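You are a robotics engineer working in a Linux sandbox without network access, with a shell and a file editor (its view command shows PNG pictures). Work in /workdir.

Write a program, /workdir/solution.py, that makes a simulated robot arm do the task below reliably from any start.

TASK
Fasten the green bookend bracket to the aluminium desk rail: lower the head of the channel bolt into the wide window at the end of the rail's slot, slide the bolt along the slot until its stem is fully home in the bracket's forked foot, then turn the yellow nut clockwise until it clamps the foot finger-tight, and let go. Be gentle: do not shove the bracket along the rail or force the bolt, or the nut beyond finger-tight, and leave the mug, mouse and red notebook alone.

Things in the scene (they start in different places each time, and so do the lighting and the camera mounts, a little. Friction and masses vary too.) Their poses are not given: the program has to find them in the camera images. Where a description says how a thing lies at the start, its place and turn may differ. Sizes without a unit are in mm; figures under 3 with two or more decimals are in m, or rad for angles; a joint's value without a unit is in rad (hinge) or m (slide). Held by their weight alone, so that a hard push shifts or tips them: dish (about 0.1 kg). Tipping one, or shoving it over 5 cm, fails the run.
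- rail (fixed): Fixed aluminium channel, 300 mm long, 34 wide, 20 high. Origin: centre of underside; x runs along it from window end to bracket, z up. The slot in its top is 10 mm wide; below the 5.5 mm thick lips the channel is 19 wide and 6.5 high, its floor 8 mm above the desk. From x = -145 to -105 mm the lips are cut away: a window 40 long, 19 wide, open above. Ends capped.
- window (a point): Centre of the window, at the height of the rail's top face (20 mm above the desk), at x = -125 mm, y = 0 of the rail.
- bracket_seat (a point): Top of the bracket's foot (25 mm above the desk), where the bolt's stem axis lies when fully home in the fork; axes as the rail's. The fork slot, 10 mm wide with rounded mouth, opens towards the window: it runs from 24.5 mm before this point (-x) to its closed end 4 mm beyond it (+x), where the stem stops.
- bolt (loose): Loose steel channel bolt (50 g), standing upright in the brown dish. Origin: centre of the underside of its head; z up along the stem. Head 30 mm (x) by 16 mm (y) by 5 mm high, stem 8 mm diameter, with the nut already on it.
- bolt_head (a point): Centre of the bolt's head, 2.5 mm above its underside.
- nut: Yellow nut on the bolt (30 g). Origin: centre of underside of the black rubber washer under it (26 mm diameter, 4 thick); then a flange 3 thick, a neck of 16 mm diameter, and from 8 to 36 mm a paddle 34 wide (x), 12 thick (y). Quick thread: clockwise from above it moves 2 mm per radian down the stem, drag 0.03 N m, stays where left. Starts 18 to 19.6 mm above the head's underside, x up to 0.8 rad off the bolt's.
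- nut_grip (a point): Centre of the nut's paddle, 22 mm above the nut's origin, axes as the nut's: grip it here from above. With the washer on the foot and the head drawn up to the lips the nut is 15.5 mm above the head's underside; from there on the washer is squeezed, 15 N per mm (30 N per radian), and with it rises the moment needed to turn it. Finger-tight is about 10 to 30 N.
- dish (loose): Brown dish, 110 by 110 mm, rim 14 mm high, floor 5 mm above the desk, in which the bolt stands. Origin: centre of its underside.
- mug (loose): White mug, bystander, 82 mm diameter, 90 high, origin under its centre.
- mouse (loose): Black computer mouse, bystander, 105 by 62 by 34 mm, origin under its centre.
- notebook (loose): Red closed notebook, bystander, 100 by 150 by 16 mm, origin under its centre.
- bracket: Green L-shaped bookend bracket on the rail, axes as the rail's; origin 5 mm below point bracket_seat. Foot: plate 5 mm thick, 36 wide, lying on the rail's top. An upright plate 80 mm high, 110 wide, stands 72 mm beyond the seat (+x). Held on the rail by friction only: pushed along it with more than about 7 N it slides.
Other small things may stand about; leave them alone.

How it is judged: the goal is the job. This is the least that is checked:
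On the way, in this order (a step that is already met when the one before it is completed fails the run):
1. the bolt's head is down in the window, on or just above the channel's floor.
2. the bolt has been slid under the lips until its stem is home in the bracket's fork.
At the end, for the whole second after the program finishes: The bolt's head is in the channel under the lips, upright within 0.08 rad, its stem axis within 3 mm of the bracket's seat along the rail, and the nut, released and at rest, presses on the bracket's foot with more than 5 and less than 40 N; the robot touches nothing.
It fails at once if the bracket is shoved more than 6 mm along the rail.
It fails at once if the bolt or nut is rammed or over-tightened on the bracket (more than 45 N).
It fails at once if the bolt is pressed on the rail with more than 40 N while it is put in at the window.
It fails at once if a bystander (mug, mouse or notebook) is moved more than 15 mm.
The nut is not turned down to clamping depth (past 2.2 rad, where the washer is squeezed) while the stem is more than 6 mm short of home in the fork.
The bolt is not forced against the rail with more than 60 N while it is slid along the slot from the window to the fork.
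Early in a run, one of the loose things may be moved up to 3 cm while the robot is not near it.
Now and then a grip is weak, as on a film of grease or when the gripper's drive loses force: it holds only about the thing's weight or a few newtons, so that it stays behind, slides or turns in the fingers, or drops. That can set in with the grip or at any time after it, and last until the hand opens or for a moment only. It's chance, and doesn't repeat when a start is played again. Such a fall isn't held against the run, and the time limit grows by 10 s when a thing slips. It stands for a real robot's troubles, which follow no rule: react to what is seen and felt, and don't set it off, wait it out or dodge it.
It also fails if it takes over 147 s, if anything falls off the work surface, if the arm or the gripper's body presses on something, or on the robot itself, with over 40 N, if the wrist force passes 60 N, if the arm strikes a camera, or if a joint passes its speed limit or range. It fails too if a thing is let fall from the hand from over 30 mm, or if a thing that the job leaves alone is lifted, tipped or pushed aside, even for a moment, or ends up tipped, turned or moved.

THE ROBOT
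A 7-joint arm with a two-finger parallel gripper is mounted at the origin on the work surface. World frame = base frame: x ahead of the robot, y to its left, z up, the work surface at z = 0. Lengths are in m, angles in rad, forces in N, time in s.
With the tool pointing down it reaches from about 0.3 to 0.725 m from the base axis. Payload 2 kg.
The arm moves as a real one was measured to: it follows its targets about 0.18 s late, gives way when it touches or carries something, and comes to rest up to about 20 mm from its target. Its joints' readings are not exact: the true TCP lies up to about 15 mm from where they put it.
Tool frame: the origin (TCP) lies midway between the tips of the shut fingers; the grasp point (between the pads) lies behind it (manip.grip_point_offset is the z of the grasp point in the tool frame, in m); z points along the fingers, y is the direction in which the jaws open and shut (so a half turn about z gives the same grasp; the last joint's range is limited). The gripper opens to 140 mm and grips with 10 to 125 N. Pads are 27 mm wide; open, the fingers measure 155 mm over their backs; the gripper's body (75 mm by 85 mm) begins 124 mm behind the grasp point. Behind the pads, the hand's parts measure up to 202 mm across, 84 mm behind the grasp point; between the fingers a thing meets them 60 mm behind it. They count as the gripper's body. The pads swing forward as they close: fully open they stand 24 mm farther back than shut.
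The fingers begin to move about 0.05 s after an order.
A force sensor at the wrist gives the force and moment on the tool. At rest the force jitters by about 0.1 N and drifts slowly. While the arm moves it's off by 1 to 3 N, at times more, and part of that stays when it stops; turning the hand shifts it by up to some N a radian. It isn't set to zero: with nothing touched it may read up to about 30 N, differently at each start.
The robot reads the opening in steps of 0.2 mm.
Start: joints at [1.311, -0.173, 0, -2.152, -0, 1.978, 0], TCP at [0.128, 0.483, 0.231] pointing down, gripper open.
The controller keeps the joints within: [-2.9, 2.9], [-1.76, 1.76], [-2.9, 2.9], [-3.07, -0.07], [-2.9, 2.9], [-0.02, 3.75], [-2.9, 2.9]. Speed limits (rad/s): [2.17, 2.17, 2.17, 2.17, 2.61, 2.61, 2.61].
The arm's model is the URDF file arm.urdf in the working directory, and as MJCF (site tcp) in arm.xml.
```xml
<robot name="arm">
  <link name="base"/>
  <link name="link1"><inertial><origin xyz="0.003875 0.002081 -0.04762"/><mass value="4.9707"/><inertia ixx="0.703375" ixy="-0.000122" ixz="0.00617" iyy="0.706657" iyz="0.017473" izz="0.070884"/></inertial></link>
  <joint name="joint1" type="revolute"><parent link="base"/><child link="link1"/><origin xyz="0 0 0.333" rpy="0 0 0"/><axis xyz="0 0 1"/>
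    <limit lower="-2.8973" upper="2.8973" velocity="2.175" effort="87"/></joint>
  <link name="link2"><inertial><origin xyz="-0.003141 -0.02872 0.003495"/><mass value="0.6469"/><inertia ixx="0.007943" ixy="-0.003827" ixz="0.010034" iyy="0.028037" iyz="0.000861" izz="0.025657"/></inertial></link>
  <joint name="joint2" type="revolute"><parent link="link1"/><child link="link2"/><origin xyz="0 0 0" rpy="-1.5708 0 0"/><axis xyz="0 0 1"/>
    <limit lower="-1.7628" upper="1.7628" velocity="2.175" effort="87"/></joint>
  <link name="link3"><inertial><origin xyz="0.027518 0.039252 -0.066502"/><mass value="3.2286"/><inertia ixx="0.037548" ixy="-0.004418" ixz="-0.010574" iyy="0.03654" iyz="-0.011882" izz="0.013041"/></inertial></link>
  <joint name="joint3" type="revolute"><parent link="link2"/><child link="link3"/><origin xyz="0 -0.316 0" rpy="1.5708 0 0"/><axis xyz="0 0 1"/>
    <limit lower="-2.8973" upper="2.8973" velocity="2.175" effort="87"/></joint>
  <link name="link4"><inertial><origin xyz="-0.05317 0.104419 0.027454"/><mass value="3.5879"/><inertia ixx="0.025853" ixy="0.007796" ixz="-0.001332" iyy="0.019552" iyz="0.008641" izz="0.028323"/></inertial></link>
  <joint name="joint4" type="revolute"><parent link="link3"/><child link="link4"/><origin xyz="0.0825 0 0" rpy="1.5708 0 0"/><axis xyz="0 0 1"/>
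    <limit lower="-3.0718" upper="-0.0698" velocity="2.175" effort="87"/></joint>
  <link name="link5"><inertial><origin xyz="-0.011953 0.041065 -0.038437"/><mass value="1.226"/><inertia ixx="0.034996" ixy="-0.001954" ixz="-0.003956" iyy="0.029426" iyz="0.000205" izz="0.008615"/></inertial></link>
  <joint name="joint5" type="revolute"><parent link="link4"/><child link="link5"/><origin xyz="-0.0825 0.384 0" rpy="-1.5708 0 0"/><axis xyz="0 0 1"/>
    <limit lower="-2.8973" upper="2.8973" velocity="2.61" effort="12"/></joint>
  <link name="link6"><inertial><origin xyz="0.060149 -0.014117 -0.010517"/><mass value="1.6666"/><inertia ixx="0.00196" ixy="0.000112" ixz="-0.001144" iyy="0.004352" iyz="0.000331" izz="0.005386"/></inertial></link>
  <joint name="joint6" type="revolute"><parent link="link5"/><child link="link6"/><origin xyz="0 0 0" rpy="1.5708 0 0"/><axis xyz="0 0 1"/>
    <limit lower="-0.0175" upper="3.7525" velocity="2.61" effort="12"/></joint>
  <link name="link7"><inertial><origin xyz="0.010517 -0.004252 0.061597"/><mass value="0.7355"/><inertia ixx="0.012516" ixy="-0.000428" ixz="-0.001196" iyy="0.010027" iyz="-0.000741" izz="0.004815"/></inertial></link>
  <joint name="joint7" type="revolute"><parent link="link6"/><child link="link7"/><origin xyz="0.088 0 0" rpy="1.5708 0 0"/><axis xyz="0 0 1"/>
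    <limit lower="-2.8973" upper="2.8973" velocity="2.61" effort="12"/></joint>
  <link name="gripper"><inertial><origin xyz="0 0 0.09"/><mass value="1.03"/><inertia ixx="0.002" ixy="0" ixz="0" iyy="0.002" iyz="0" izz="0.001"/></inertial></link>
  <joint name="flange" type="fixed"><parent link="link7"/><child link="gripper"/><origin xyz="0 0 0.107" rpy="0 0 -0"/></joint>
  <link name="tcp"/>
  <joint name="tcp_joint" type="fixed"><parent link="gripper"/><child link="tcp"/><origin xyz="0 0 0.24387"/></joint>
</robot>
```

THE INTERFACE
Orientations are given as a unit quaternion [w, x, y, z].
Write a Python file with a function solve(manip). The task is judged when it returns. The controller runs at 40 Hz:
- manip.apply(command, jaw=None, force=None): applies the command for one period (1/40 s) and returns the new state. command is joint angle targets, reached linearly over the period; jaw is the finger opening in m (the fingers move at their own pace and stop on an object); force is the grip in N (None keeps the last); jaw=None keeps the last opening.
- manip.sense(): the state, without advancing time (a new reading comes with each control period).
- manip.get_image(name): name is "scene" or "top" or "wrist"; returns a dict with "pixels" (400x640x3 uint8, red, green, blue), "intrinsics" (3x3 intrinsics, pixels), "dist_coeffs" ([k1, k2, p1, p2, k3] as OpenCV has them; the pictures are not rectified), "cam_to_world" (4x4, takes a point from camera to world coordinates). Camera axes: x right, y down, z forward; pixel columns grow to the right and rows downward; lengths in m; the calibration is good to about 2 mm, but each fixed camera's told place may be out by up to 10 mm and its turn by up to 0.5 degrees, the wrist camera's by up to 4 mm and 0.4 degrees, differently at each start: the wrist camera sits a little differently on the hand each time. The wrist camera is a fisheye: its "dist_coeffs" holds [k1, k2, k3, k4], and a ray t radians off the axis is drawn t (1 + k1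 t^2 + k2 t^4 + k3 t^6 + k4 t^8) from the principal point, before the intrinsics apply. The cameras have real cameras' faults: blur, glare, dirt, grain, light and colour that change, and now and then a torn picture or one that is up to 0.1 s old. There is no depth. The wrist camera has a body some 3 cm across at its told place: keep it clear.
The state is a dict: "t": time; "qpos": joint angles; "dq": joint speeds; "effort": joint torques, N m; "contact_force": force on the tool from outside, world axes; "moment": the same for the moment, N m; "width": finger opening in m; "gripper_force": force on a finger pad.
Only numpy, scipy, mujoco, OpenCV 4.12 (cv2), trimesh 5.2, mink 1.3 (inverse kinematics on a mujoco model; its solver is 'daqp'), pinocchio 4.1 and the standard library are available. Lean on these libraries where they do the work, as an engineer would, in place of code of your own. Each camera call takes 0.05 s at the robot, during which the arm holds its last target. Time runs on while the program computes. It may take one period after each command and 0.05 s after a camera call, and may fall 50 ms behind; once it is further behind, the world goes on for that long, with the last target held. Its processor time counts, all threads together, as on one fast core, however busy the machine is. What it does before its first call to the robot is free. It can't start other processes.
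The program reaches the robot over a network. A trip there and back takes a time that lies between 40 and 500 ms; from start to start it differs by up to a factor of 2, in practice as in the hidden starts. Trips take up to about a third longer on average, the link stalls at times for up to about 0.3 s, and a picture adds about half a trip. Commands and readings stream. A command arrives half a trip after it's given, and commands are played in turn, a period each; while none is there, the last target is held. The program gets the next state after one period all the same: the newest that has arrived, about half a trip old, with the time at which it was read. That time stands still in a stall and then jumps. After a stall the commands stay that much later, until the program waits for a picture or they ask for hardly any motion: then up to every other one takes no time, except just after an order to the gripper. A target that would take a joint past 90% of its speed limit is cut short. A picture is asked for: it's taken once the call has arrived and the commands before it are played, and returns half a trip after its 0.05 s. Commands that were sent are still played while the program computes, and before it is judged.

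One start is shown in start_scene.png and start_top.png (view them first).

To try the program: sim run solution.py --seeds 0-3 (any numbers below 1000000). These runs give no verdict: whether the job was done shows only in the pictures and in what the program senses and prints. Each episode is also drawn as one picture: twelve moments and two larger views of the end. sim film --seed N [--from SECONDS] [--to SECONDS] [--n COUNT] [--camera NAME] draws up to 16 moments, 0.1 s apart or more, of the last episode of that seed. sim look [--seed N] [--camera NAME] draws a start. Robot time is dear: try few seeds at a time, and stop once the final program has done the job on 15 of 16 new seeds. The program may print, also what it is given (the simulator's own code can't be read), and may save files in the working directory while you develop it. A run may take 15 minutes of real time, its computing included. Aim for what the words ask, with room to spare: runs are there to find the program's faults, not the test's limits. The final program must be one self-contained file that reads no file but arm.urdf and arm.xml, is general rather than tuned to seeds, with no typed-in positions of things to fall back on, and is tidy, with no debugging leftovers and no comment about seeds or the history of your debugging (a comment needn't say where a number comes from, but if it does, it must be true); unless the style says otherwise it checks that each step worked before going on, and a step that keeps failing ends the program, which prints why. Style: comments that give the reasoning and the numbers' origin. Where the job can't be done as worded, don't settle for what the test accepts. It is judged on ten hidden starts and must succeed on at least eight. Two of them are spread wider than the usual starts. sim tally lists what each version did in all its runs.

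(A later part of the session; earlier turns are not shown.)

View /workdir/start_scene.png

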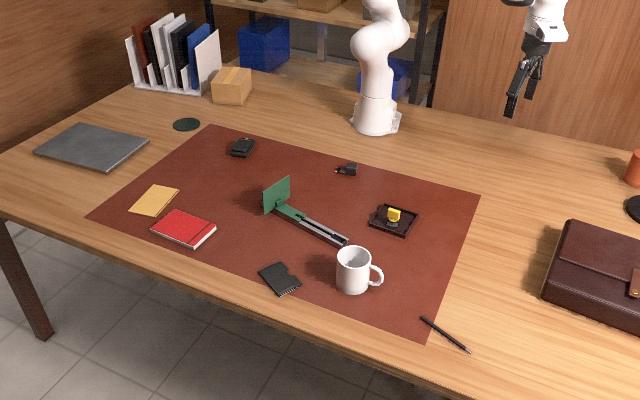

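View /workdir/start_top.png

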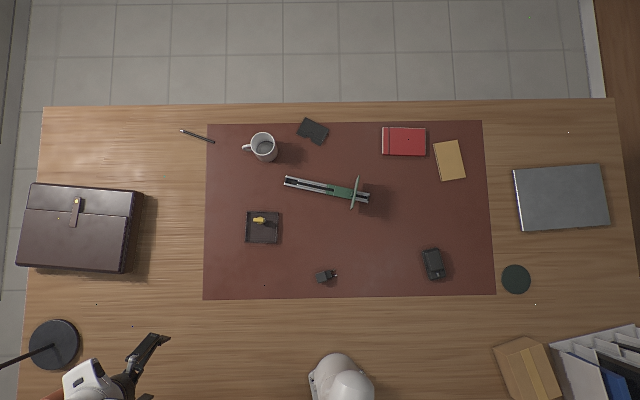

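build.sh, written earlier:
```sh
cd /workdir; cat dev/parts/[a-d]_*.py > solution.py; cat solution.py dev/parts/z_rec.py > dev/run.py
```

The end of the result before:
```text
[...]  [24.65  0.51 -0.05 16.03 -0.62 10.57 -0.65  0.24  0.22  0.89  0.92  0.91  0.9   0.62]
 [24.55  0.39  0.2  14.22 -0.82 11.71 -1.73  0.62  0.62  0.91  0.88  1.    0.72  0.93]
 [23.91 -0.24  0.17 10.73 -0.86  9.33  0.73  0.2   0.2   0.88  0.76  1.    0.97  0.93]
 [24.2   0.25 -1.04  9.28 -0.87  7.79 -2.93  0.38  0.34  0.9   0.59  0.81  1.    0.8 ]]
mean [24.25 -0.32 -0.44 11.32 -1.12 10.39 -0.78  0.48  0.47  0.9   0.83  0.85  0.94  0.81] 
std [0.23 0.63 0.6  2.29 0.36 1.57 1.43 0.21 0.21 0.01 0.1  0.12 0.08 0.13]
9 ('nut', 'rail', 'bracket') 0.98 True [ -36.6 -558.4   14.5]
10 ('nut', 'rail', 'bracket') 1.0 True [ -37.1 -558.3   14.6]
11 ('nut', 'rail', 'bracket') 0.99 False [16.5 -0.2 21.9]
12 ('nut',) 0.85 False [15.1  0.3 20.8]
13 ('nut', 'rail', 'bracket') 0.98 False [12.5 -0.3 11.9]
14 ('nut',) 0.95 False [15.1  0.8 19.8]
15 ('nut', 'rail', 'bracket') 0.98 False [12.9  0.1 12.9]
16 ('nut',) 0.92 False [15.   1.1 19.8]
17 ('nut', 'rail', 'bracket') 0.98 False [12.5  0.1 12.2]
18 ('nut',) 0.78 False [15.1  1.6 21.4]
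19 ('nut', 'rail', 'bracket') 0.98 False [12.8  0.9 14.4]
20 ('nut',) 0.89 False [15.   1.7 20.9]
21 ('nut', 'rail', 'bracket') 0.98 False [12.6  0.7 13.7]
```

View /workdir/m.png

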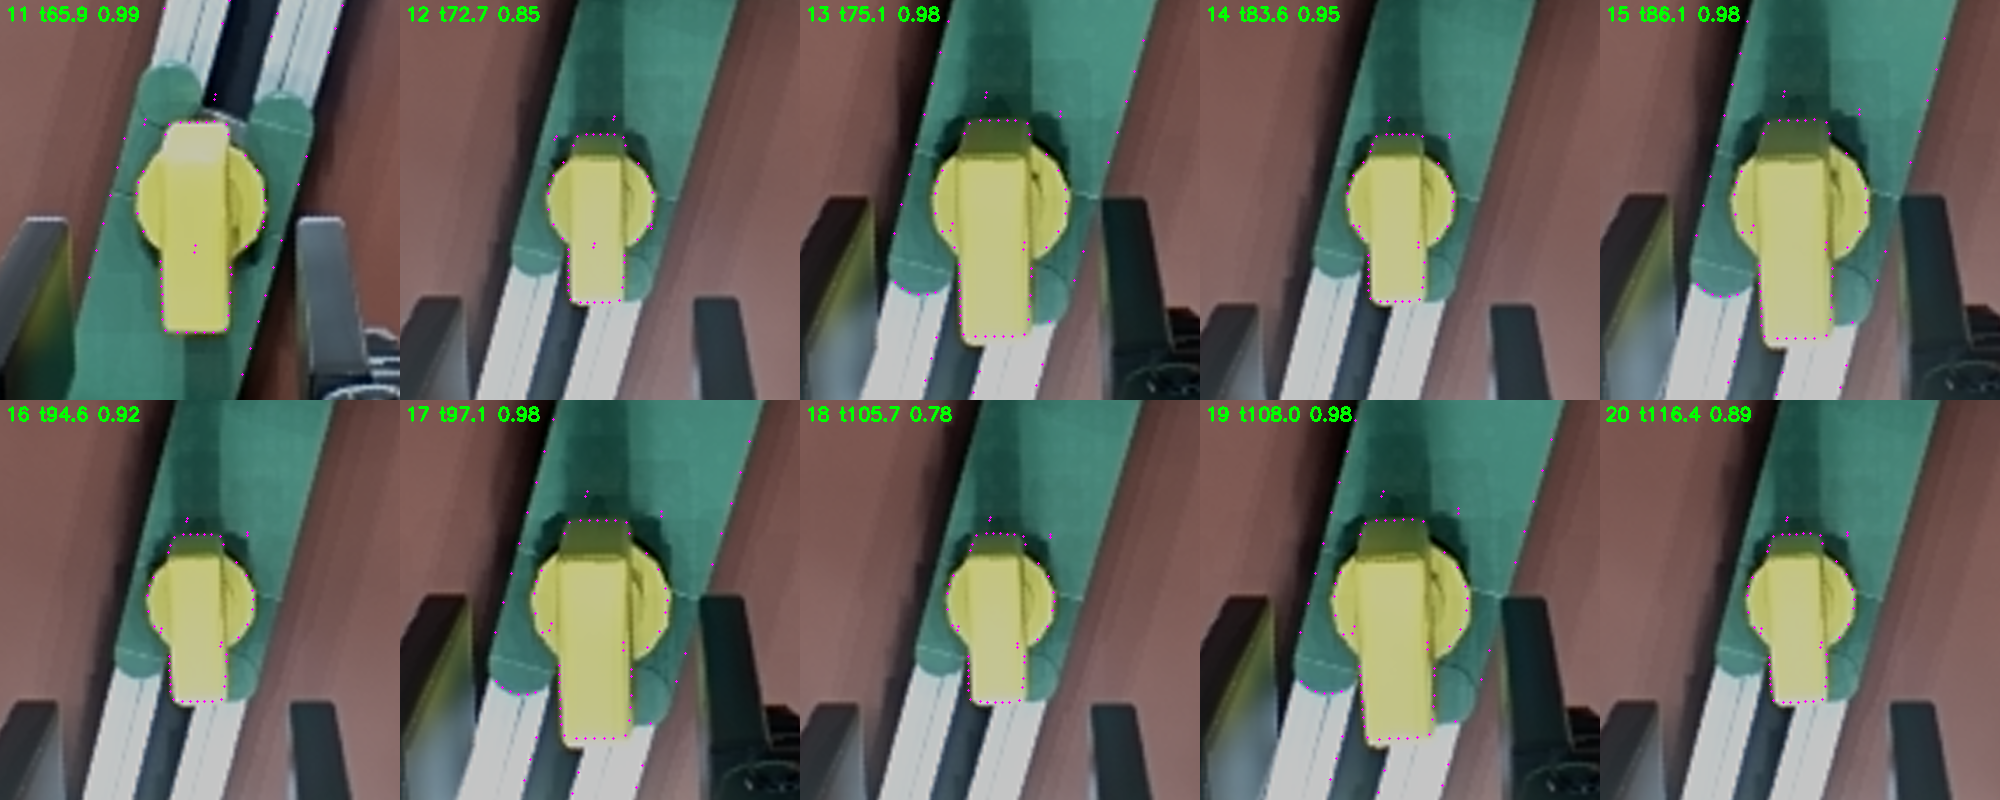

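```bash
cd /workdir && python3 - <<'EOF'
def sub(s,a,b):
    assert s.count(a)==1,(s.count(a),a);return s.replace(a,b)
def between(s,a,b,new):
    i=s.index(a);j=s.index(b,i);return s[:i]+new+s[j:]
p='/workdir/dev/parts/c_vision.py';s=open(p).read()
s=sub(s,'''        share = np.sum(np.abs(base + J @ step) < 1.0) / total
''','''        close = np.abs(base + J @ step) < 1.3
        share = close.sum() / sum(counts.values())
        if "nut" in names and not self.held:  # its edges come last, and the rail's outnumber them
            found = len(matches[-1][1]) if matches[-1][0] == "nut" else 0
            share = min(share, close[len(close) - found:].sum() / max(counts["nut"], 1))
''')
s=between(s,"            frames, matches, total =","            base = self.misses",'''            frames, matches, counts = self.frames(view, x), [], {}
            for name in sorted(names, key=lambda name: name == "nut"):
                edges = self.visible_edges(view, frames, name)
                counts[name] = len(edges)
                if len(edges):
                    pixels, normals, found = view.find_edges(frames[name], edges, radius)
                    if found.any():
                        matches.append((name, edges[found, :3], pixels[found], normals[found]))
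            if sum(counts.values()) < 6 or not matches:
                return 0.0
''')
s=sub(s,"GOOD_SHARE = 0.6  # of the edge samples within a pixel of the model; clean views give over 0.75","GOOD_SHARE = 0.55  # of the edge samples near the model; clean views mostly give over 0.8")
s=sub(s,'''        return [self.place(peak) for peak in peaks(spots, 3, 25)]
''','''        return [self.place(peak) for peak in peaks(spots, 3, 25)]

    def mug(self):
        """The whitest patch that is wider than the rail and narrower than 13 cm."""
        white = cv2.GaussianBlur(self.plan[..., 2] - 0.3 * self.plan[..., 0], (0, 0), 2)
        wide, wider = (cv2.morphologyEx(white, cv2.MORPH_OPEN, np.ones((n, n), np.uint8))
                       for n in (15, 43))
        return self.place(next(peaks(cv2.GaussianBlur(wide - wider, (0, 0), 6), 1, 1)))
''')
s=between(s,"    def match_nut","    def head_evidence",'''    def match_nut(self, view, blob, candidates):
        """Slide each candidate pose of the nut under the blob: their overlaps and new poses."""
        frames = self.frames(view)
        camera, overlaps, poses = frames["camera"], [], []
        free = 1 - view.silhouette(frames["tool"], finger_parts(view.width), margin=2)

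        def centre(mask, z):
            moments = cv2.moments(mask, binaryImage=True)
            pixel = np.array([moments["m10"], moments["m01"]]) / max(moments["m00"], 1)
            return view.point_at(camera, pixel, z)

        def mask_of(nut):
            return view.silhouette(inv(camera) @ nut, YELLOW_PARTS) & free

        for nut in candidates:
            middle = transform(nut, NUT_MIDDLE)
            target = centre(blob, middle[2])
            nut = shift(*target - middle) @ nut
            nut = shift(*target - centre(mask_of(nut), middle[2])) @ nut
            mask = mask_of(nut)
            overlaps.append(cv2.countNonZero(mask & blob) / cv2.countNonZero(mask | blob))
            poses.append(nut)
        return np.array(overlaps), poses

''')
s=sub(s,'''        return all(np.abs(fall[np.abs(steps) <= 2]).max() > 0.3 * fall[:, YELLOW].max() for fall in falls)''','''        return all(np.abs(fall[np.abs(steps) <= 2]).max() > 0.4 * fall[:, YELLOW].max()
                   for fall in falls)''')
s=between(s,'        print("DBG"','        return all(','')
open(p,'w').write(s)
EOF
cat > dev/parts/d_job.py <<'EOF'

# ------------------------------------------------------------------------------------------------
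# The job
# ------------------------------------------------------------------------------------------------

# Angles of the nut, clockwise from the rail. In line with the head it is 19.6 mm up, and it bears
# on the foot at 15.5 mm, 2.05 rad on; the head adds 0.1 rad of play in the channel. The moment is
# measured to start rising at 2.25 rad, and from there the clamping force grows by 30 N per rad.
BEARING = 2.25
FINGER_TIGHT = (BEARING + 10 / 30, BEARING + 30 / 30)
TIGHT = BEARING + 19 / 30
LOOSE = 0.9  # up to here the washer passes over the foot with 0.8 mm to spare


def seated_height(angle):
    """Of the nut above the desk, with the bolt in the channel.

    The nut sinks until it meets the foot, stays while the head is drawn up to the lips, and sinks
    again as the washer is squeezed.
    """
    lowered = CHANNEL_FLOOR + NUT_START_HEIGHT - PITCH * angle
    return max(lowered, FOOT_TOP) - PITCH * max(angle - BEARING, 0)


class Job:
    OPENING = 36 * MM  # 12 mm of room beside the paddle, yet narrow enough to work by the bracket
    GRIP_FORCE = 60.0  # N; the paddle would need over 1 N m to prise that open
    GRIP_HEIGHT = 14 * MM  # fingertips above the nut's origin: clear of flange and neck (8 mm)
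    VIEW_HEIGHT = 0.15  # fingertips clear the bracket (105 mm) even before calibration
    CARRY_HEIGHT = 38 * MM  # of the head: over dish and rail, but not far to fall
    DISH_FLOOR = 5 * MM
    BOLT_WEIGHT = 0.8  # N
    SENSOR_LEVER = 0.35  # m; measured ratio of the wrist's moment to a sideways force on the bolt
    # N m. Turning is measured to take 0.05 before the nut bears, and 0.24 per rad more after it.
    CLAMPING_MOMENT, MOMENT_LIMIT = 0.11, 0.29

    def __init__(self, arm):
        self.arm, self.scene = arm, Scene(arm)
        self.start = arm.tcp
        self.places = []  # where the bolt may be, the likeliest first
        self.dish_spot = None  # where it stood at first: a known free and level place
        self.disturbed = False  # it has been handled, so it may lie anywhere and anyhow
        self.in_channel = False
        self.angle = 0.4  # of the nut, as last known while the bolt is in the channel

    def say(self, text):
        print(f"{self.arm.state['t']:5.1f} s  {text}")

    def run(self):
        self.survey()
        for _ in range(6):
            try:
                self.find_bolt()
                if self.in_channel and self.is_fastened():
                    return
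                if tilt_of(self.scene.nut()) > 0.15:
                    self.stand_up()
                    continue
                self.grip()
                if not self.in_channel:
                    self.carry()
                    self.insert()
                self.slide_home()
                self.tighten()
                self.let_go()
                if self.is_fastened():
                    return
            except Setback as setback:
                self.say(f"{setback}; starting again from a new grip")
                self.let_go()
        raise Failure("six grips were not enough")

    # ---- finding things ------------------------------------------------------------------------

    def look(self, *names):
        """Refine the scene from a wrist picture; a second one is taken if the first is bad."""
        for _ in range(2):
            if self.scene.fit(View(self.arm, "wrist"), names, (8, 4, 2)) >= Scene.GOOD_SHARE:
                return
        raise Setback(f"{', '.join(names)} not seen where expected")

    def survey(self):
        """Find the rail, and calibrate hand and camera on it from three sides."""
        arm, scene = self.arm, self.scene
        arm.jaw, arm.grip_force = self.OPENING, self.GRIP_FORCE
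        arm.tick()
        for name in ("top", "top", "scene"):
            overview = Overview(View(arm, name))
            likeness, rail, seat = overview.rail()
            if likeness > 0.6:
                break
        else:
            raise Failure("no rail in the pictures of the fixed cameras")
        self.places, self.mug = overview.nuts(), overview.mug()
        scene.guess_rail(rail, seat)
        # The tool may face either way along the rail. Joint 7 is about the bearing less the
        # tool's yaw: take the way that has it nearest to zero half way through the tightening.
        self.facing = min((0, np.pi), key=lambda facing: abs(
            wrap(bearing_of(rail) - (yaw_of(rail) + facing - TIGHT / 2))))
        good, sweep = 0, None
        for yaw in self.facing - np.array([0, 0.5, 1]) * np.pi:
            middle = scene.rail() @ shift((scene.seat + WINDOW_X) / 2, 0, self.VIEW_HEIGHT)
            arm.move(middle @ turn(yaw) @ shift(0.03) @ DOWN)  # 30 mm on centres it in the picture
            good += any(scene.find_rail(View(arm, "wrist"), first=not good) for _ in range(2))
            sweep = sweep or len(arm.states)
        if good < 2:
            raise Failure("the wrist camera cannot make out the rail")
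        # The zero of the moment sensor can swing with the hand's yaw by more than the nut's whole
        # moment. The hand has just turned freely through the same range as it will on the nut.
        states = arm.states[sweep:]
        self.moment_swing = np.linalg.lstsq([self.yaw_terms(state) for state in states],
                                            [state["moment"] for state in states], rcond=None)[0]
        self.say(f"rail at {np.round(scene.rail()[:2, 3], 3)}, seat at x = {scene.seat / MM:.1f} mm")

    def likely_places(self):
        yield from self.places
        self.arm.move(self.start)  # out of the fixed cameras' way
        for name in ("top", "scene"):
            yield from Overview(View(self.arm, name)).nuts()[:2]

    def spot_bolt(self, place):
        """Look down on a place. If the nut is near it, guess its pose and return the view."""
        arm, scene = self.arm, self.scene
        if self.in_channel:
            yaw, height = yaw_of(scene.rail()) + self.facing - self.angle, seated_height(self.angle)
        else:
            yaw, height = bearing_of(shift(*place)), self.DISH_FLOOR + 18.8 * MM
        standing = [shift(z=height) @ turn(a) for a in np.arange(16) * np.pi / 16]
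        anyhow = self.disturbed and not self.in_channel
        arm.move(shift(*place, self.VIEW_HEIGHT) @ turn(yaw) @ DOWN)
        for _ in range(3):
            view = View(arm, "wrist")
            blob = scene.yellow_blob(view, place, 0.13)
            if blob is None:
                continue
            overlaps, poses = scene.match_nut(view, blob, standing)
            nut = poses[overlaps.argmax()]
            if np.linalg.norm(nut[:2, 3] - place) > 0.06:  # the fingers may be hiding part of it
                place = nut[:2, 3]
                arm.move(shift(*place, self.VIEW_HEIGHT) @ turn(yaw) @ DOWN)
            elif overlaps.max() > (0.4 if anyhow else 0.7):  # a good match gives about 0.9
                scene.guess_nut(nut, [0.01, 0.01, 0.008 if anyhow else 0.7 * MM, 0.002, 0.002, 0.2])
                if not anyhow:
                    scene.fit(view, ("nut",))
                self.places = [nut[:2, 3]]
                return view
        return None

    def find_bolt(self):
        """Leaves the nut's pose in the scene and, if the bolt stands free, its twist."""
        scene = self.scene
        above = next(filter(None, map(self.spot_bolt, self.likely_places())), None)
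        if above is None:
            raise Failure("the bolt is nowhere to be seen")
        if not self.in_channel:
            scene.face_nut(bearing_of(scene.nut()))
            # The head is some 0.4 rad on from the paddle: look at its two long sides.
            views = [self.look_aslant(0.4, lean) for lean in (0.6, -0.6)]
            if self.disturbed:
                self.find_attitude([above] + views)
                if tilt_of(scene.nut()) > 0.15:
                    return
                _, y, z = self.nut_on_rail()[:3, 3]
                self.in_channel = abs(y) < 3 * MM and z < RAIL_TOP + 12 * MM and self.short_of_home() > 0
                self.in_channel &= self.nut_on_rail()[0, 3] > WINDOW_X - 10 * MM
        if self.in_channel:
            scene.face_nut(yaw_of(scene.rail()) + self.facing - self.read_angle())
        else:
            scene.face_nut(bearing_of(scene.nut()))
            self.measure_twist(views)

    def look_aslant(self, yaw, lean):
        """A picture of the nut with the hand at `yaw` to it, leaning sideways as far as it can."""
        nut = self.scene.nut()
        target = shift(*transform(nut, NUT_MIDDLE)) @ turn(yaw_of(nut) + yaw) @ DOWN
        for share in (1, 0.6, 0):
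            with contextlib.suppress(OutOfReach):
                self.arm.move(target @ pose(rotvec=(share * lean, 0, 0)) @ shift(z=-0.11))
                break
        view = View(self.arm, "wrist")
        if not self.disturbed:
            self.scene.fit(view, ("nut",), (10, 5, 3, 2))
        return view

    def find_attitude(self, views):
        """Standing, leaning or lying? One outline can be ambiguous; three together are not."""
        scene = self.scene
        place = scene.nut()[:2, 3]
        sights = [(view, blob) for view in views
                  if (blob := scene.yellow_blob(view, place, 0.04)) is not None]
        if len(sights) < 2:
            raise Setback("the bolt cannot be made out")

        def best_of(candidates):
            matches = [scene.match_nut(view, blob, candidates) for view, blob in sights]
            overlaps = np.mean([overlaps for overlaps, _ in matches], axis=0)
            return overlaps.max(), matches[0][1][overlaps.argmax()]

        def tipped(heading, tilt, roll):
            return (shift(z=12 * MM + 10 * MM * np.cos(tilt)) @ turn(heading)
                    @ pose(rotvec=(0, tilt, 0)) @ turn(roll))

        upright_overlap, upright = best_of([tipped(a, 0, 0) for a in np.arange(16) * np.pi / 16])
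        _, fallen = best_of([tipped(*angles) for angles in itertools.product(
            np.arange(12) * np.pi / 6, (0.8, np.pi / 2), np.arange(4) * np.pi / 4)])
        for step in (0.25, 0.12):
            fallen_overlap, fallen = best_of([fallen @ pose(rotvec=rotvec) for rotvec
                                              in itertools.product((-step, 0, step), repeat=3)])
        self.say(f"DBG attitude {upright_overlap:.2f} {fallen_overlap:.2f} {tilt_of(fallen):.2f}")
        if fallen_overlap > upright_overlap + 0.02 and tilt_of(fallen) > 0.25:
            scene.guess_nut(fallen, [0.008] * 3 + [0.1] * 3)
        else:
            scene.guess_nut(upright, [0.008] * 3 + [0.002, 0.002, 0.2])
        shares = [scene.fit(view, ("nut",), (14, 7, 4, 2)) for view in views]
        self.say(f"DBG shares {np.round(shares,2)} {np.round(scene.nut()[:3,3]*1e3,1)} tilt {tilt_of(scene.nut()):.2f} {scene.nut()[2,:3]}")
        if sorted(shares)[1] < Scene.GOOD_SHARE:
            raise Setback("the bolt's outline does not fit")

    def measure_twist(self, views):
        """How far the nut is turned from the head, which shows only in slanting views."""
        scene = self.scene
        twists = np.arange(-0.9, 1.0, 0.02)
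        evidence = sum(scene.head_evidence(view, twists) for view in views)
        leans = [-0.6, 0.6]  # more views, should glare and shade have spoilt those
        while evidence.max() < 2.2 * np.median(evidence):  # a clear view gives 4 or 5 times
            if not leans:
                raise Setback("the bolt's head cannot be made out")
            evidence += scene.head_evidence(self.look_aslant(-0.3, leans.pop(0)), twists)
        scene.twist = twists[gaussian_filter1d(evidence, 1.5).argmax()]
        self.say(f"bolt at {np.round(scene.nut()[:2, 3], 3)}, nut {scene.twist:.2f} rad from the head")

    def obstacles(self):
        """The tall things, as upright cylinders: centre, radius (the mug's handle too), height."""
        plate = self.scene.rail() @ shift(self.scene.seat + 72 * MM)
        return [(self.mug, 0.08, 0.09), (plate[:2, 3], 0.056, 0.105)]

    def clearance(self, point, radius):
        """Roughly the gap between a ball and the nearest tall thing."""
        return min(max(np.linalg.norm(point[:2] - centre) - reach, point[2] - height)
                   for centre, reach, height in self.obstacles()) - radius

    def hand_clearance(self, tcp):
        """The same for balls round fingers, linkage, gripper body, wrist and camera."""
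        balls = [(0, -0.04, 0.03), (0, -0.1, 0.055), (0, -0.18, 0.05), (0, -0.28, 0.06),
                 (-0.08, -0.22, 0.025)]
        return min(self.clearance(transform(tcp, np.array([x, 0, z])), r) for x, z, r in balls)

    # ---- where the bolt is, and what it feels --------------------------------------------------

    def nut_in_world(self):
        return self.arm.tcp @ self.scene.nut() if self.scene.held else self.scene.nut()

    def nut_on_rail(self):
        return inv(self.scene.rail()) @ self.nut_in_world()

    def head_height(self):
        return (self.nut_in_world() @ head_in_nut(self.scene.twist))[2, 3]

    def read_angle(self):
        """The nut's angle. Seen but not held, it is known only up to half turns."""
        angle = self.facing - yaw_of(self.nut_on_rail())
        self.angle += wrap(angle - self.angle, 2 * np.pi if self.scene.held else np.pi)
        return self.angle

    def short_of_home(self):
        return self.scene.seat - self.nut_on_rail()[0, 3]

    def holding_nut_at(self, x, y, z, angle):
        """The TCP's pose that puts the held nut upright at a place and angle on the rail."""
        nut = self.scene.rail() @ shift(x, y, z) @ turn(self.facing - angle)
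        return nut @ inv(self.scene.nut())

    def holding_head_at(self, x, y, z, yaw=0.0):
        twist = self.scene.twist
        return self.holding_nut_at(x, y, z - head_in_nut(twist)[2, 3], twist - yaw)

    def yaw_terms(self, state):
        return np.append(self.arm.forward(state["qpos"])[:2, 0], 1)

    def raw_moment(self, count):
        return np.mean([state["moment"] - self.yaw_terms(state) @ self.moment_swing
                        for state in self.arm.states[-count:]], axis=0)

    def tare(self):
        """Zero the wrist sensor; the arm must be at rest in free air."""
        self.arm.hold(0.2)
        self.zero_force, self.zero_moment = self.arm.mean("contact_force", 8), self.raw_moment(8)

    def support(self):
        return (self.arm.mean("contact_force") - self.zero_force)[2]

    def resistance(self):
        """Force against sliding towards the bracket. The moment shows it with far less noise."""
        moment = self.raw_moment(3) - self.zero_moment
        return moment @ self.scene.rail()[:3, 1] / self.SENSOR_LEVER

    def turning_moment(self):
        return (self.raw_moment(5) - self.zero_moment)[2]

    def grip_changed(self):
        """Fingers close on a bolt that has gone, and a failing drive lets the paddle part them."""
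        return abs(self.arm.state["width"] - self.grip_width) > self.width_tolerance

    def check_width(self):
        if self.grip_changed():
            self.places = [self.arm.tcp[:2, 3]]
            raise Setback(f"the fingers' gap went from {self.grip_width / MM:.1f} "
                          f"to {self.arm.state['width'] / MM:.1f} mm")

    def move_bolt(self, goal, speed, stop=lambda: False):
        self.arm.move(goal, speed, lambda: self.grip_changed() or stop())
        self.check_width()

    def check_hand(self, *names):
        """Look at the held nut and the named things. True if it sits in the fingers as it did.

        If not, its new place is estimated, taking it that it has mostly slid down or up.
        """
        scene = self.scene
        scene.loosen(Scene.NUT, [0.5 * MM, 0, 0.5 * MM, 0, 0.005, 0])
        scene.loosen(Scene.SEAT, 0.5 * MM)
        for _ in range(2):
            view = View(self.arm, "wrist")
            self.check_width()
            if scene.nut_in_place(view):
                scene.fit(view, ("nut", *names))
                return True
        scene.loosen(Scene.NUT, [MM, 0, 10 * MM, 0, 0.02, 0])
        if scene.fit(view, ("nut",), (16, 8, 4, 2)) < Scene.GOOD_SHARE:
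            raise Setback("the bolt is askew in the fingers")
        return False

    # ---- gripping and letting go ---------------------------------------------------------------

    def close_on(self, grasp, widths):
        """From just above the pose `grasp`, go down to it and close to a gap within `widths`."""
        arm, scene = self.arm, self.scene
        self.tare()
        if arm.move(grasp, 0.04, lambda: self.support() > 5):
            raise Setback("the fingers ran into something")
        arm.settle()
        if MM < arm.miss(grasp) and self.support() < 2:
            arm.place(grasp, tolerance=MM)
        if self.dish_spot is None:
            self.dish_spot = scene.nut()[:2, 3]
        arm.free, arm.jaw, self.disturbed = False, 0.0, True
        arm.settle()
        self.grip_width = arm.state["width"]
        if not widths[0] < self.grip_width < widths[1]:
            raise Setback(f"the fingers closed to {self.grip_width / MM:.1f} mm, not on the paddle")
        return inv(arm.tcp) @ scene.nut()

    def grip(self):
        """Take the upright nut by its paddle."""
        arm, scene = self.arm, self.scene

        def grasp():
            return scene.nut() @ shift(z=self.GRIP_HEIGHT) @ DOWN

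        arm.move(shift(z=35 * MM) @ grasp(), 0.15)  # 13 mm above the paddle
        self.look("nut", *(("rail", "bracket") if self.in_channel else ()))
        arm.move(shift(z=30 * MM) @ grasp(), 0.05)
        nut = self.close_on(grasp(), (7 * MM, 14 * MM))  # 12 mm, less some 3 mm that the pads yield
        self.width_tolerance = 1.5 * MM
        # The pads centre the paddle and square it up; along them it stays as it stood.
        scene.guess_nut(shift(nut[0, 3], 0, nut[2, 3]) @ DOWN,
                        [MM, 0.3 * MM, 0.7 * MM, 0.004, 0.01, 0.004], held=True)

    def lift_towards(self, goal, lift):
        """Raise the bolt by `lift`, then take it to goal; high up only if something is in the way."""
        arm = self.arm
        arm.push = np.array([0, 0, self.BOLT_WEIGHT])
        way = np.linspace((shift(z=lift) @ arm.tcp)[:3, 3], goal[:3, 3], 20)
        extra = 0.0 if min(self.clearance(point, 0.03) for point in way) > 0 else 0.09
        self.move_bolt(shift(z=lift + extra) @ arm.tcp, 0.08)
        arm.free = True
        if extra:
            self.move_bolt(shift(z=extra) @ goal, 0.15)
        self.move_bolt(goal, 0.15)

    def set_down(self, nut):
        """Lower the held bolt, from above the pose `nut`, until it stands."""
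        self.arm.settle()
        self.tare()
        self.arm.free = False
        self.move_bolt(shift(z=-8 * MM) @ nut @ inv(self.scene.nut()), 0.015, lambda: self.support() > 1.5)
        self.arm.settle()
        self.places = [nut[:2, 3]]

    def dish_stance(self, yaw):
        return shift(*self.dish_spot, self.DISH_FLOOR + 18.8 * MM) @ turn(yaw)

    def let_go(self):
        """Open the hand, with the bolt in the channel or back in the dish, and rise clear."""
        arm, scene = self.arm, self.scene
        arm.settle()
        if scene.held and not self.in_channel and arm.state["width"] > 5 * MM and self.head_height() > 12 * MM:
            with contextlib.suppress(Setback, OutOfReach):
                self.grip_width, self.width_tolerance = arm.state["width"], 4 * MM
                stance = self.dish_stance(yaw_of(self.nut_in_world()))
                self.lift_towards(shift(z=30 * MM) @ stance @ inv(scene.nut()), 15 * MM)
                self.set_down(stance)
        if scene.held:
            nut = self.nut_in_world()
            if self.in_channel:
                nut[2, 3] = seated_height(self.read_angle())
                self.places = [nut[:2, 3]] + self.places
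            scene.guess_nut(nut, [3 * MM, 3 * MM, 0.5 * MM, 0.004, 0.004, 0.1])
        arm.push, arm.jaw = np.zeros(3), max(self.OPENING, arm.state["width"] + 15 * MM)
        arm.settle()
        arm.move(shift(z=np.clip(self.VIEW_HEIGHT - arm.tcp[2, 3], 0.01, 0.05)) @ arm.tcp, 0.1)
        arm.free, arm.jaw = True, self.OPENING

    def stand_up(self):
        """Put a fallen bolt back on its head in the dish.

        The hand cannot lie flat on the desk, so the turn is shared: it takes the paddle leaning
        towards the bolt's top, and sets it down leaning the other way.
        """
        arm, scene = self.arm, self.scene
        self.say("the bolt has fallen over")
        nut = scene.nut()
        heading = np.arctan2(nut[1, 2], nut[0, 2])
        lowest = transform(nut, np.vstack(NUT_PARTS))[:, 2].min()
        grasps = []
        for lean, flip in itertools.product((0.75, 0.6, 0.45, 0.3), (np.pi, 0)):
            lean = min(lean, tilt_of(nut))
            tips = transform(nut, np.array([0, 0, 20 * MM]))
            # The lower corner of a 27 mm pad has to stay off the ground.
            tips[2] = max(tips[2] - 3 * MM, lowest + 13.5 * MM * np.sin(lean) + MM)
            grasps.append(shift(*tips) @ turn(heading) @ pose(rotvec=(0, lean, 0)) @ turn(flip) @ DOWN)
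        arm.jaw = 60 * MM  # the paddle may lie flat, 34 mm wide
        grasp = self.first_possible(grasps, lambda tcp: arm.move(shift(z=0.1) @ tcp))
        arm.move(shift(z=35 * MM) @ grasp, 0.1)
        arm.settle()
        held = self.close_on(grasp, (7 * MM, 38 * MM))
        held[1, 3] = 0
        scene.guess_nut(held, [MM] * 3 + [0.1] * 3, held=True)
        self.width_tolerance = 5 * MM  # held by its corners, the paddle may still settle
        arm.push = np.array([0, 0, self.BOLT_WEIGHT])
        self.move_bolt(shift(z=0.13) @ arm.tcp, 0.12)
        arm.free = True
        # Set it down with the hand across the arm's reach, where the wrist has most room.
        stances = [self.dish_stance(yaw) for yaw in np.arange(16) * np.pi / 8]
        tcps = sorted((stance @ inv(held) for stance in stances), key=lambda tcp: abs(
            np.linalg.norm(transform(tcp, np.array([0, 0, -0.35]))[:2]) - 0.5))
        tcp = self.first_possible(tcps, lambda tcp: self.move_bolt(shift(z=0.1) @ tcp, 0.15))
        self.move_bolt(shift(z=15 * MM) @ tcp, 0.1)
        self.set_down(tcp @ held)
        self.let_go()

    def first_possible(self, tcps, approach):
        """Approach the first of the poses that is clear of the tall things and can be reached."""
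        for tcp in tcps:
            if self.hand_clearance(tcp) > 0.01 and abs(wrap(bearing_of(tcp) - yaw_of(tcp))) < 2.4:
                with contextlib.suppress(OutOfReach):
                    self.arm.inverse(tcp, self.arm.plan(tcp)[0][-1])
                    approach(tcp)
                    return tcp
        raise Failure("there is no room to stand the fallen bolt up")

    # ---- fastening -----------------------------------------------------------------------------

    def carry(self):
        self.lift_towards(self.holding_head_at(WINDOW_X, 0, self.CARRY_HEIGHT),
                          max(self.CARRY_HEIGHT - self.head_height(), 15 * MM))

    def insert(self):
        """Lower the head into the window, which leaves it 1.5 mm a side or 0.1 rad of yaw.

        If it lands on the rail instead, lift it and try a little turned or to one side.
        """
        arm, firm = self.arm, True
        for y, yaw in [(0, 0), (0, 0.1), (0, -0.1), (1.5 * MM, 0), (-1.5 * MM, 0)]:
            firm &= self.check_hand("rail")
            above = self.holding_head_at(WINDOW_X, y, RAIL_TOP + 5 * MM, yaw)
            arm.place(above, 0.04, tolerance=0.6 * MM)
            self.tare()
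            arm.free = False
            # Aiming 4 mm below the floor presses on it with 2 to 4 N.
            self.move_bolt(self.holding_head_at(WINDOW_X, y, CHANNEL_FLOOR - 4 * MM, yaw), 0.015,
                           lambda: self.support() > 4)
            arm.settle()
            self.check_width()
            self.say(f"head lowered to {self.head_height() / MM:.1f} mm")
            if self.head_height() < (CHANNEL_FLOOR + RAIL_TOP) / 2:
                self.in_channel, self.angle = True, self.scene.twist
                if not firm:
                    raise Setback("the bolt slid in the fingers on the way")
                return
            self.move_bolt(shift(z=5 * MM) @ above, 0.04)
            arm.free = True
        raise Setback("the head does not go into the window")

    def turn_nut(self, angle, speed, stop=lambda: False):
        """Turn the nut about the stem's own axis, following it up or down the thread."""
        start = self.read_angle()
        x, y, z = self.nut_on_rail()[:3, 3]
        poses = [self.holding_nut_at(x, y, z + seated_height(a) - seated_height(start), a)
                 for a in np.linspace(start, angle, 9)[1:]]
        self.arm.follow(poses, abs(angle - start) / speed, lambda: self.grip_changed() or stop())
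        self.arm.settle()
        self.read_angle()
        self.check_width()

    def slide(self, x, speed, limit):
        goal = self.holding_nut_at(x, 0, self.nut_on_rail()[2, 3], self.angle)
        self.move_bolt(goal, speed, lambda: abs(self.resistance()) > limit)

    def slide_home(self):
        """Slide the head along the channel's floor until the stem is felt and seen to be home."""
        arm, scene = self.arm, self.scene
        if self.read_angle() > LOOSE + 0.3 and self.short_of_home() < 1.5 * MM:
            return  # gripped anew half way through the tightening
        # 1 N down keeps the head below the lips.
        arm.push = np.array([0, 0, -1.0])
        for attempt in range(3):
            if self.angle > (0.5 if attempt else LOOSE):
                self.turn_nut(0.4, 0.7)
            firm = True
            # The washer comes over the prongs 37.5 mm before the seat; until then only the fixed
            # rail can be met.
            if self.short_of_home() > 50 * MM:
                self.slide(scene.seat - 42 * MM, 0.03, 5)
                firm = self.check_hand("rail", "bracket")
            if firm and self.short_of_home() <= 50 * MM:
                # Aiming 4 mm beyond the seat presses on it with about 2 N. Should anything catch
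                # earlier, the arm goes on for some 0.6 s and adds 3 N: still under the 7 N that
                # would shift the bracket.
                self.slide(scene.seat + 4 * MM, 0.01, 2.5)
                arm.settle()
                firm = self.check_hand("rail", "bracket")
            if not firm:
                raise Setback("the bolt has moved in the fingers")
            short, resistance = self.short_of_home(), self.resistance()
            self.say(f"stem {short / MM:.1f} mm from home, resisting with {resistance:.1f} N")
            if short < 1.5 * MM and resistance > 0.7:  # sliding freely takes about 0.4 N
                return
            self.slide(max(self.nut_on_rail()[0, 3] - 12 * MM, WINDOW_X), 0.02, 6)
            arm.settle()
        raise Setback("the bolt sticks in the slot")

    def tighten(self):
        """Turn to the angle that gives 19 N; the moment confirms the clamping and limits it."""
        self.arm.push = self.scene.rail()[:3, :3] @ [1.0, 0, -1.0]  # 1 N keeps the stem home
        moments = [0.0]

        def too_hard():
            moments.append(self.turning_moment())
            return moments[-1] > self.MOMENT_LIMIT

        for angle in (TIGHT, FINGER_TIGHT[1] - 0.1):
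            self.turn_nut(angle, 0.4, too_hard)
            self.say(f"nut turned to {self.angle:.2f} rad with {max(moments):.2f} N m")
            if max(moments) > self.CLAMPING_MOMENT:
                return
        raise Failure("the nut does not come to bear on the foot")

    def is_fastened(self):
        """Whether the released nut is seen at the seat and turned finger-tight."""
        self.scene.loosen(Scene.SEAT, 0.5 * MM)
        self.look("nut", "rail", "bracket")
        short, angle = self.short_of_home(), self.read_angle()
        self.say(f"hand off: stem {short / MM:.1f} mm from home, nut at {angle:.2f} rad, "
                 f"seat at x = {self.scene.seat / MM:.1f} mm")
        return short < 2 * MM and FINGER_TIGHT[0] < angle < FINGER_TIGHT[1]


def solve(manip):
    arm = Arm()
    arm.connect(manip)
    job = Job(arm)
    try:
        job.run()
        job.say("done")
    except Failure as failure:
        job.say(f"giving up: {failure}")
        with contextlib.suppress(Failure):
            job.let_go()
EOF
python3 - <<'EOF'
def sub(s,a,b):
    assert s.count(a)==1,(s.count(a),a);return s.replace(a,b)
def between(s,a,b,new):
    i=s.index(a);j=s.index(b,i);return s[:i]+new+s[j:]
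p='/workdir/dev/parts/c_vision.py';s=open(p).read()
s=between(s,"    def flip_nut","            signs =",'''    def face_nut(self, yaw):
        """The bolt is the same after a half turn: take the nut's x axis that is nearer to yaw."""
        if abs(wrap(yaw - yaw_of(self.nut()))) > np.pi / 2:
''')
open(p,'w').write(s)
p='/workdir/dev/parts/b_arm.py';s=open(p).read()
s=between(s,"    def follow(","        path = Cubic",'''    def solve_path(self, poses):
        knots = [self.reference]
        for goal in poses:
            knots.append(self.inverse(goal, knots[-1]))
        return knots

    def follow(self, poses, seconds, stop=None):
        """Pass through the poses, easing in and out. True if stop() ended the move early."""
        knots = self.solve_path(poses)
''')
s=between(s,"    def move(self","        start = self.forward",'''    def line(self, goal):
        """Poses on a straight line to goal; the hand turns the way that keeps joint 7 in range."""
''')
s=sub(s,'''        return self.follow(poses, distance / speed, stop)
''','''        return poses

    def move(self, goal, speed=0.3, stop=None):
        distance = np.linalg.norm(goal[:3, 3] - self.forward(self.reference + self.offsets)[:3, 3])
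        return self.follow(self.line(goal), distance / speed, stop)
''')
open(p,'w').write(s)
p='/workdir/dev/parts/d_job.py';s=open(p).read()
s=sub(s,"self.arm.inverse(tcp, self.arm.plan(tcp)[0][-1])","self.arm.solve_path(self.arm.line(tcp))")
open(p,'w').write(s)
EOF
sh dev/build.sh
cat > dev/t_ov.py <<'EOF'
import sys,pickle,glob,os,time
exec(open('solution.py').read())
np.set_printoptions(precision=3,suppress=True,linewidth=180)
class A(Arm):
    def picture(s,n):s.states=[s.cur[2]];return s.cur[1]
out=[]
for fn in sorted(glob.glob('dev/rec/*.pkl'))[int(sys.argv[1]):int(sys.argv[2])]:
    log,ims,fits=pickle.load(open(fn,'rb'));a=A();a.cur=ims[0];o=Overview(View(a,'top'));l,rail,seat=o.rail();n=o.nuts();m=o.mug()
    print(fn,'%.2f'%l,'%.1f'%((seat-fits[2]['x'][16])*1e3),rail[:2,3]-fits[2]['x'][13:15],'%.3f'%wrap(yaw_of(rail)-fits[2]['x'][15]))
    im=np.ascontiguousarray(o.plan[...,::-1].astype(np.uint8));P=lambda p:tuple(np.round((p-[o.XS[0],o.YS[0]])/o.STEP).astype(int))
    cv2.circle(im,P(m),27,(255,0,0));cv2.circle(im,P(n[0]),10,(0,255,0));cv2.circle(im,P((rail@shift(WINDOW_X))[:2,3]),6,(255,0,255));out.append(im)
out+=[out[0]*0]*(-len(out)%7);cv2.imwrite('m.png',np.vstack([np.hstack(out[i:i+7]) for i in range(0,len(out),7)]))
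EOF
python3 dev/t_ov.py 0 14; sim run dev/run.py --seeds 7
```

View /workdir/m.png

```text
dev/rec/221127_3574.pkl 0.92 -2.5 [-0.005  0.013] -0.003
dev/rec/221412_5072.pkl 0.96 0.6 [0. 0.] 0.014
dev/rec/221417_5070.pkl 0.95 0.2 [0.01  0.004] 0.021
dev/rec/221420_5073.pkl 0.93 0.2 [-0.005  0.008] 0.006
dev/rec/221423_5071.pkl 0.95 -2.3 [-0.012  0.002] 0.010
dev/rec/221731_10061.pkl 0.94 0.1 [-0.003  0.001] -0.004
dev/rec/221744_10058.pkl 0.94 0.7 [-0.004  0.004] -0.007
dev/rec/221746_10062.pkl 0.93 -1.5 [0.007 0.008] 0.013
dev/rec/221782_10057.pkl 0.94 0.4 [-0.006  0.003] 0.013
dev/rec/221889_14850.pkl 0.95 1.6 [-0.012  0.005] 0.007
dev/rec/221892_14266.pkl 0.95 -0.3 [-0.005  0.005] 0.012
dev/rec/221943_14927.pkl 0.94 -2.4 [-0.003  0.012] 0.006
dev/rec/221986_16234.pkl 0.95 0.5 [0.005 0.014] -0.008
seed 7: ran (67.07 s, 0.83 s of it while the program computed)
  peaks (forces smoothed over 0.04 s; joint_speed as a share of its limit): {'wrist_N': 4.1, 'joint_speed': 0.62}
  printed:
     11.4 s  rail at [ 0.548 -0.131], seat at x = 16.9 mm
     26.6 s  bolt at [0.501 0.192], nut 0.36 rad from the head
     41.9 s  head lowered to 9.1 mm
     53.5 s  stem -0.2 mm from home, resisting with 1.9 N
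     61.6 s  nut turned to 2.88 rad with 0.19 N m
     65.4 s  hand off: stem -0.2 mm from home, nut at 2.88 rad, seat at x = 15.9 mm
     65.4 s  done
    saved dev/rec/222332_25164.pkl
seed 7 drawn, picture: /workdir/pics/film_15_7.png
1 run
```

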